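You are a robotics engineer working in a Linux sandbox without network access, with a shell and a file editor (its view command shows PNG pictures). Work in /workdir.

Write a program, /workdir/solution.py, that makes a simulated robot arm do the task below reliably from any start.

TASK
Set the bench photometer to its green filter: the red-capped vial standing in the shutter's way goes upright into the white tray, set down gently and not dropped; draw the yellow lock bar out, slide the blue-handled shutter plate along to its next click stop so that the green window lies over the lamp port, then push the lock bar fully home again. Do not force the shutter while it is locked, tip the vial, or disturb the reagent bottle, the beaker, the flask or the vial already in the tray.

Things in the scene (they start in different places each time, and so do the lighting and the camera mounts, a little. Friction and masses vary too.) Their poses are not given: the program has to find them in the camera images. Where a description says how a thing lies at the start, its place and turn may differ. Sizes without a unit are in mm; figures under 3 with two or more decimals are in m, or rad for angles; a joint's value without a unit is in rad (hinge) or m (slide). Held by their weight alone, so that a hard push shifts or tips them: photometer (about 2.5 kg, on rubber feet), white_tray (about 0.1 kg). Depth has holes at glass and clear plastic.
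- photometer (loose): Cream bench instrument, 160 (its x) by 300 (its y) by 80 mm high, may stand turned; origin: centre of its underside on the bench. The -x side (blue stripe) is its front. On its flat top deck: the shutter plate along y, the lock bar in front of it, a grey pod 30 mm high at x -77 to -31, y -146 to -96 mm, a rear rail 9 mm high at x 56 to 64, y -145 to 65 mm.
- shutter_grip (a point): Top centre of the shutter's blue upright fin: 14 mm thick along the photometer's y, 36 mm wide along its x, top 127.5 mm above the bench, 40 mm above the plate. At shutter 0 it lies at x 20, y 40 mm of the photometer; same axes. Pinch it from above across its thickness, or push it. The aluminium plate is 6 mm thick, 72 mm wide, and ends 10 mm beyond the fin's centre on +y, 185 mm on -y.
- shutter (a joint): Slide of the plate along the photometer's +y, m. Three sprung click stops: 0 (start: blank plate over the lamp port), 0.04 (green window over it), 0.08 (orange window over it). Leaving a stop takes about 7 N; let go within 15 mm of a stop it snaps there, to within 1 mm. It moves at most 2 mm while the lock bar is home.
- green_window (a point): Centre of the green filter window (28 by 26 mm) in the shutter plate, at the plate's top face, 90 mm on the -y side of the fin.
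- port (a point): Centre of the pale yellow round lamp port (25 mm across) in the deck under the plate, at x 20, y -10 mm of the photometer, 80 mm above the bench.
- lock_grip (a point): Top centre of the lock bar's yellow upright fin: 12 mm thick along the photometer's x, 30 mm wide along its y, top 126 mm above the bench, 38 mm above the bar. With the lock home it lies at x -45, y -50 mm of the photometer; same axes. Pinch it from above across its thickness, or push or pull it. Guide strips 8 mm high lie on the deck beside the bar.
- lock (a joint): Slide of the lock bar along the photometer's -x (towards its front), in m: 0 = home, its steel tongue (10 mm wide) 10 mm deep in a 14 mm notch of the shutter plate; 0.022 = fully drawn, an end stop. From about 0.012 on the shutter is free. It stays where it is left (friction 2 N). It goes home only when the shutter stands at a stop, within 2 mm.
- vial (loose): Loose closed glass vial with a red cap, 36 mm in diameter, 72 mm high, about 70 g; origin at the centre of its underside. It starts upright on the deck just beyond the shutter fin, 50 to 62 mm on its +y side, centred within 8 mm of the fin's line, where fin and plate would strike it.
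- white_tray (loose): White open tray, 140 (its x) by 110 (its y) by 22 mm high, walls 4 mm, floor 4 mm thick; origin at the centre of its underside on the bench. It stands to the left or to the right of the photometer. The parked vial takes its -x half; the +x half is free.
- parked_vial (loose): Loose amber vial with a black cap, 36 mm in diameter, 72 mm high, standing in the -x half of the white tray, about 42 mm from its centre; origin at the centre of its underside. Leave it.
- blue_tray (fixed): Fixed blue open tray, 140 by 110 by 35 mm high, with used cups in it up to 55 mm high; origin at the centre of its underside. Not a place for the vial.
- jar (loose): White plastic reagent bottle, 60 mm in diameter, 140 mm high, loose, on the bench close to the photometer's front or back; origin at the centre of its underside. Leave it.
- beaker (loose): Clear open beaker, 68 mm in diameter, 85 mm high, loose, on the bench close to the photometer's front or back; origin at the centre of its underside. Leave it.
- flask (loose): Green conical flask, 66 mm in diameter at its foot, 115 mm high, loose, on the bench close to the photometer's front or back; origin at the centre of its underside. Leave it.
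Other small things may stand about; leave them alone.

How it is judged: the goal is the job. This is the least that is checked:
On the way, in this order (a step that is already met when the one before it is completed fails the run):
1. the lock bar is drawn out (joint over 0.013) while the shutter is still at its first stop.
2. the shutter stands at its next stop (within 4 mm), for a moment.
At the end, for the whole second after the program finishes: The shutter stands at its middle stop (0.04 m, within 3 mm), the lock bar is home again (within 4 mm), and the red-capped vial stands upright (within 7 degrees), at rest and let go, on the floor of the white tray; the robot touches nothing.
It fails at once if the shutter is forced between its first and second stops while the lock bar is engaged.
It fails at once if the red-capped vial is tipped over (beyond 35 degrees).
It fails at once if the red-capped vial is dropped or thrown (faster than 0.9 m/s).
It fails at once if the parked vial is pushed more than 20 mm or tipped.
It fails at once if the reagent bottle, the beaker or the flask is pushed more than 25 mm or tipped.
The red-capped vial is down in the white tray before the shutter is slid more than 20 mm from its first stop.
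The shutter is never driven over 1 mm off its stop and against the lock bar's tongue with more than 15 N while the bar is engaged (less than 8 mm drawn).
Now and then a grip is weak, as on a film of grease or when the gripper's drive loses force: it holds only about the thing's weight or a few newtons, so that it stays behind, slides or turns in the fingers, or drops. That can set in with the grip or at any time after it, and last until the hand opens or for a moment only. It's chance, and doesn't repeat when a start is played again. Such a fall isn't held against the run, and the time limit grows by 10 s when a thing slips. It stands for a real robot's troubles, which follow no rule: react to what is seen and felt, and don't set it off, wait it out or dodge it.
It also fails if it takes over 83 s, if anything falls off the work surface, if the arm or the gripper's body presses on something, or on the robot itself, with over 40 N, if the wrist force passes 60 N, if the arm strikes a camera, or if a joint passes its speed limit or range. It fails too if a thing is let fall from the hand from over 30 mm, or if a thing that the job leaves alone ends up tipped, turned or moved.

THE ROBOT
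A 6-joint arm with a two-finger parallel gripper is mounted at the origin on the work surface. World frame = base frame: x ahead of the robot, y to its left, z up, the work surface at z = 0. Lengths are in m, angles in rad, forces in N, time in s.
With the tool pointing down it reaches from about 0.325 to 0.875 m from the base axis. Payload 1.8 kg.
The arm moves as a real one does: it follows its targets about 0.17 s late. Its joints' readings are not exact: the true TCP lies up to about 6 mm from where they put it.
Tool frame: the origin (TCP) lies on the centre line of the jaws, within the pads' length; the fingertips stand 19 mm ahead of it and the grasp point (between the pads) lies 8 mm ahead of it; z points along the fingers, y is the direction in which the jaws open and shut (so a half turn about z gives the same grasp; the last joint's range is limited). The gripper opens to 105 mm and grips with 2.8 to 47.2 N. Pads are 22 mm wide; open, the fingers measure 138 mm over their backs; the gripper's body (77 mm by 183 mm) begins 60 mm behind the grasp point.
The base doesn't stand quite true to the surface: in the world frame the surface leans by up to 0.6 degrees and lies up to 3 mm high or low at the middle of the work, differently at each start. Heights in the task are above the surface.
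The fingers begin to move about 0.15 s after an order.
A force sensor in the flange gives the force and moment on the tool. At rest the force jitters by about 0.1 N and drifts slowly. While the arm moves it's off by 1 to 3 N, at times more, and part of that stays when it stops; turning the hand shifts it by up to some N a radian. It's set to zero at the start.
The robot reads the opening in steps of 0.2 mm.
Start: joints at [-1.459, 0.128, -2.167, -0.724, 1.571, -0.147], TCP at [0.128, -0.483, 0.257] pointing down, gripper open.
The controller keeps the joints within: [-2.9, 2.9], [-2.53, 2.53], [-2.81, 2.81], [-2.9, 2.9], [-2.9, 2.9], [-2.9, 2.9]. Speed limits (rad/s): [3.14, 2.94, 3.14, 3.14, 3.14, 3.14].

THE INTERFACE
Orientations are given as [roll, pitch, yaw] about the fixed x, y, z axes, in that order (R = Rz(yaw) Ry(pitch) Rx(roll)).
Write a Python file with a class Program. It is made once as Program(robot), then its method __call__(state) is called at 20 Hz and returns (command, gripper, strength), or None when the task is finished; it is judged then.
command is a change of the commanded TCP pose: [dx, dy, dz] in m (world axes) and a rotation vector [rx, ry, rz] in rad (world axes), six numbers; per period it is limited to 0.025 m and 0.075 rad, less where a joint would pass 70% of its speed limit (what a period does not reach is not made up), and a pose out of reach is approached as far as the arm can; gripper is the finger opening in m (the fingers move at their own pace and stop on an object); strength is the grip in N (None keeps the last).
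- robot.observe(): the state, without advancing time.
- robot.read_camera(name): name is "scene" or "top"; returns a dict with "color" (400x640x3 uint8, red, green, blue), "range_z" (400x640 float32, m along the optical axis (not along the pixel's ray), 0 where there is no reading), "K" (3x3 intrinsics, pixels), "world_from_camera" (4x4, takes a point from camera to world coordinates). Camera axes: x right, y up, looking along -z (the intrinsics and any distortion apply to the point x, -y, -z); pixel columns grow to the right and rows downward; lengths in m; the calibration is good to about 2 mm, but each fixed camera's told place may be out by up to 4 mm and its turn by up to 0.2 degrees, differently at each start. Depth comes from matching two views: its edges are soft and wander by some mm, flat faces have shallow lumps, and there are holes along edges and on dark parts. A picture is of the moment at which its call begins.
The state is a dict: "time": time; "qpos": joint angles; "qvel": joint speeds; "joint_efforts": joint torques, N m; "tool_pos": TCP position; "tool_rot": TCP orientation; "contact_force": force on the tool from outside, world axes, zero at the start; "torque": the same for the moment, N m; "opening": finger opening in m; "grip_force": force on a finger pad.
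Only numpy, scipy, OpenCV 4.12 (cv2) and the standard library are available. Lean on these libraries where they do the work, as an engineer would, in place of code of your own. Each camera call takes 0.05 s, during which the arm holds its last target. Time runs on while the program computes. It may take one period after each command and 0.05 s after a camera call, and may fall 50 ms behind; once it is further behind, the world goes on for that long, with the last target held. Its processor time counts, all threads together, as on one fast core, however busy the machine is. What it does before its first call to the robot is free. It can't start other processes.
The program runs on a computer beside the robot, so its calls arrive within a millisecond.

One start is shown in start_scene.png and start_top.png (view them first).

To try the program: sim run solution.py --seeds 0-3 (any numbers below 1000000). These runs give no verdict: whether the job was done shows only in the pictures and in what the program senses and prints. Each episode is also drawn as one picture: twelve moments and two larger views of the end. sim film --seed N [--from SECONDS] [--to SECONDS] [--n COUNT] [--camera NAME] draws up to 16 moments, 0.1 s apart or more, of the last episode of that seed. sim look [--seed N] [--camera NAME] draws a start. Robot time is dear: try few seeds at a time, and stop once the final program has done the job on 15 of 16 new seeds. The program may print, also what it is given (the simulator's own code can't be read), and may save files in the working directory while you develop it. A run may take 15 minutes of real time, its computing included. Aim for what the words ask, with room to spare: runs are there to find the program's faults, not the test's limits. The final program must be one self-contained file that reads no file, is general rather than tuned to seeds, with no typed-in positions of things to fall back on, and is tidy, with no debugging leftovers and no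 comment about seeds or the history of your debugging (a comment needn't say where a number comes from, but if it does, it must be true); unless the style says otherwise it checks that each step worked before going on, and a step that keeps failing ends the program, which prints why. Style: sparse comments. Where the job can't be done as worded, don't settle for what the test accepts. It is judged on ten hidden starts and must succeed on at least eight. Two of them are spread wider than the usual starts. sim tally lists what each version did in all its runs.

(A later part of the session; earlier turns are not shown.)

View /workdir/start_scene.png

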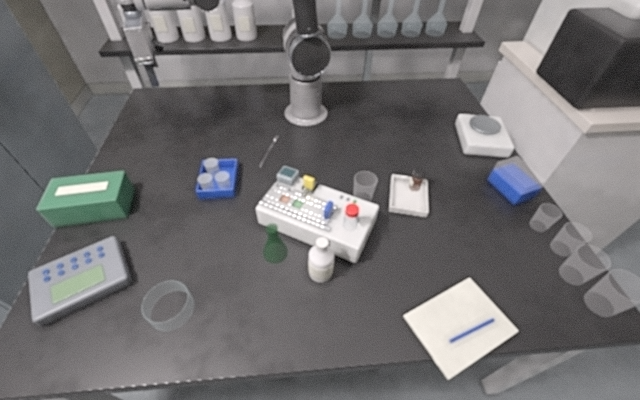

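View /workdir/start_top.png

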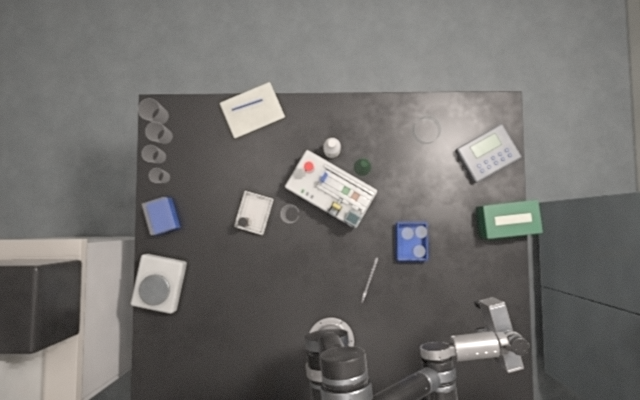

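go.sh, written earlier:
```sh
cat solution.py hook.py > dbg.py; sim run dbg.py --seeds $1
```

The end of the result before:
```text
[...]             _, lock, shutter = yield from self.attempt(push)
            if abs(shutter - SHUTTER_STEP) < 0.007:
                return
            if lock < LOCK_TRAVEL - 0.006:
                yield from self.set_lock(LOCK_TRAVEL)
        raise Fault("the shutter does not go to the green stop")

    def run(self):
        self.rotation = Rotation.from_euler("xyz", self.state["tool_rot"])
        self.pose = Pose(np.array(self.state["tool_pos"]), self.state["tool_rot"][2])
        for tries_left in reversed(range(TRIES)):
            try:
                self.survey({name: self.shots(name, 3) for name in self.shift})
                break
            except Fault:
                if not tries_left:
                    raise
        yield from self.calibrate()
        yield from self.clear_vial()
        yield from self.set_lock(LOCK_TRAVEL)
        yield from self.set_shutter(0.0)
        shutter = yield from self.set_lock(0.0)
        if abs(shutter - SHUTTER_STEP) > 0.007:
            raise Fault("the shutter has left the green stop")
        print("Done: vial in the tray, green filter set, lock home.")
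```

```bash
cd /workdir; sim run solution.py --seeds 2000-2007
```

```text
seed 2000: ran (43.33 s, 0.88 s of it while the program computed)
  peaks (forces smoothed over 0.04 s; joint_speed as a share of its limit): {'wrist_N': 12.59, 'joint_speed': 0.25}
  printed:
    Done: vial in the tray, green filter set, lock home.
seed 2001: ran (39.37 s, 0.62 s of it while the program computed)
  peaks (forces smoothed over 0.04 s; joint_speed as a share of its limit): {'wrist_N': 8.63, 'joint_speed': 0.31}
  printed:
    Stopped: the lock and the shutter are not in sight
seed 2002: ran (41.48 s, 0.38 s of it while the program computed)
  peaks (forces smoothed over 0.04 s; joint_speed as a share of its limit): {'wrist_N': 10.6, 'joint_speed': 0.26}
  printed:
    Done: vial in the tray, green filter set, lock home.
seed 2003: ran (37.78 s, 0.98 s of it while the program computed)
  peaks (forces smoothed over 0.04 s; joint_speed as a share of its limit): {'wrist_N': 11.37, 'joint_speed': 0.34}
  printed:
    Stopped: the lock and the shutter are not in sight
seed 2004: ran (38.84 s, 0.54 s of it while the program computed)
  peaks (forces smoothed over 0.04 s; joint_speed as a share of its limit): {'wrist_N': 10.63, 'joint_speed': 0.36}
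  printed:
    Stopped: the lock and the shutter are not in sight
seed 2005: ran (44.05 s, 0.55 s of it while the program computed)
  peaks (forces smoothed over 0.04 s; joint_speed as a share of its limit): {'wrist_N': 12.39, 'joint_speed': 0.22}
  printed:
    Done: vial in the tray, green filter set, lock home.
seed 2006: ran (45.12 s, 1.12 s of it while the program computed)
  peaks (forces smoothed over 0.04 s; joint_speed as a share of its limit): {'wrist_N': 13.64, 'joint_speed': 0.45}
  printed:
    Done: vial in the tray, green filter set, lock home.
seed 2007: ran (43.76 s, 1.01 s of it while the program computed)
  peaks (forces smoothed over 0.04 s; joint_speed as a share of its limit): {'wrist_N': 9.45, 'joint_speed': 0.35}
  printed:
    Done: vial in the tray, green filter set, lock home.
seed 2000 drawn, picture: /workdir/pics/film_77_2000.png
seed 2001 drawn, picture: /workdir/pics/film_77_2001.png
seed 2002 drawn, picture: /workdir/pics/film_77_2002.png
seed 2003 drawn, picture: /workdir/pics/film_77_2003.png
seed 2004 drawn, picture: /workdir/pics/film_77_2004.png
seed 2005 drawn, picture: /workdir/pics/film_77_2005.png
seed 2006 drawn, picture: /workdir/pics/film_77_2006.png
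seed 2007 drawn, picture: /workdir/pics/film_77_2007.png
8 run
```

View /workdir/pics/film_77_2003.png

```bash
cd /workdir; sh go.sh 2003-2003
```

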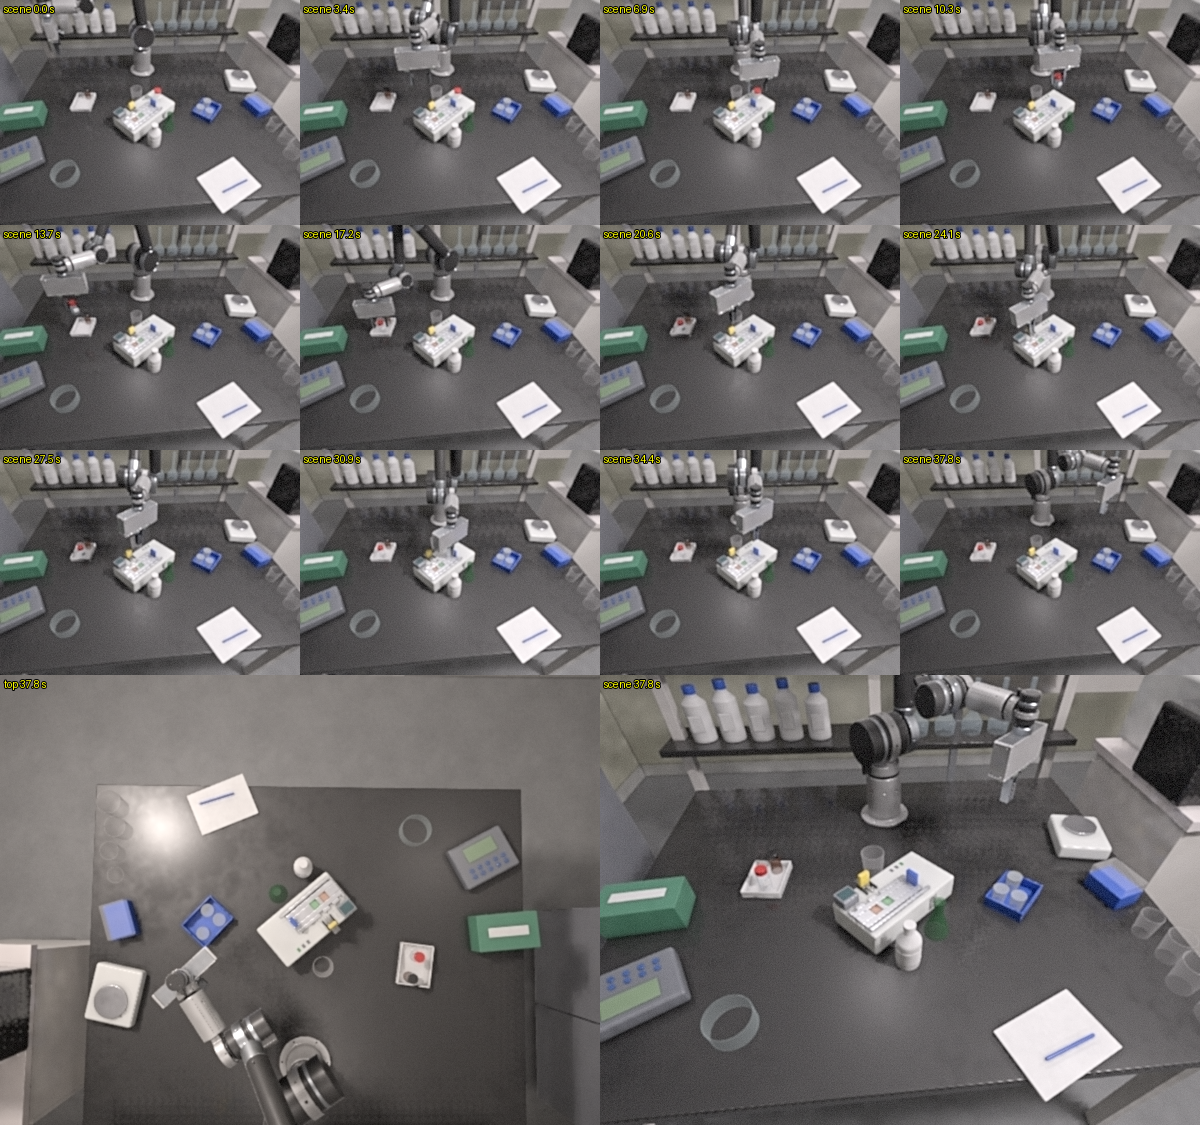

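```text
seed 2003: ran (38.73 s, 0.88 s of it while the program computed)
  peaks (forces smoothed over 0.04 s; joint_speed as a share of its limit): {'wrist_N': 11.37, 'joint_speed': 0.36}
  printed:
    hand error [-2.0316 -1.1559  3.2272]
    plan [-3.  0. -5.  0.] 0.066 0.04 0.018000000000000002 0.018000000000000002
    cap_in_hand 17.6
    cap_in_hand 17.0
    in tray [29.8202  0.0151 69.1832]
    push [1.4, 22.0, 0.0]
    Stopped: the lock and the shutter are not in sight
    log 55090 t 37.225
seed 2003 drawn, picture: /workdir/pics/film_78_2003.png
1 run
```

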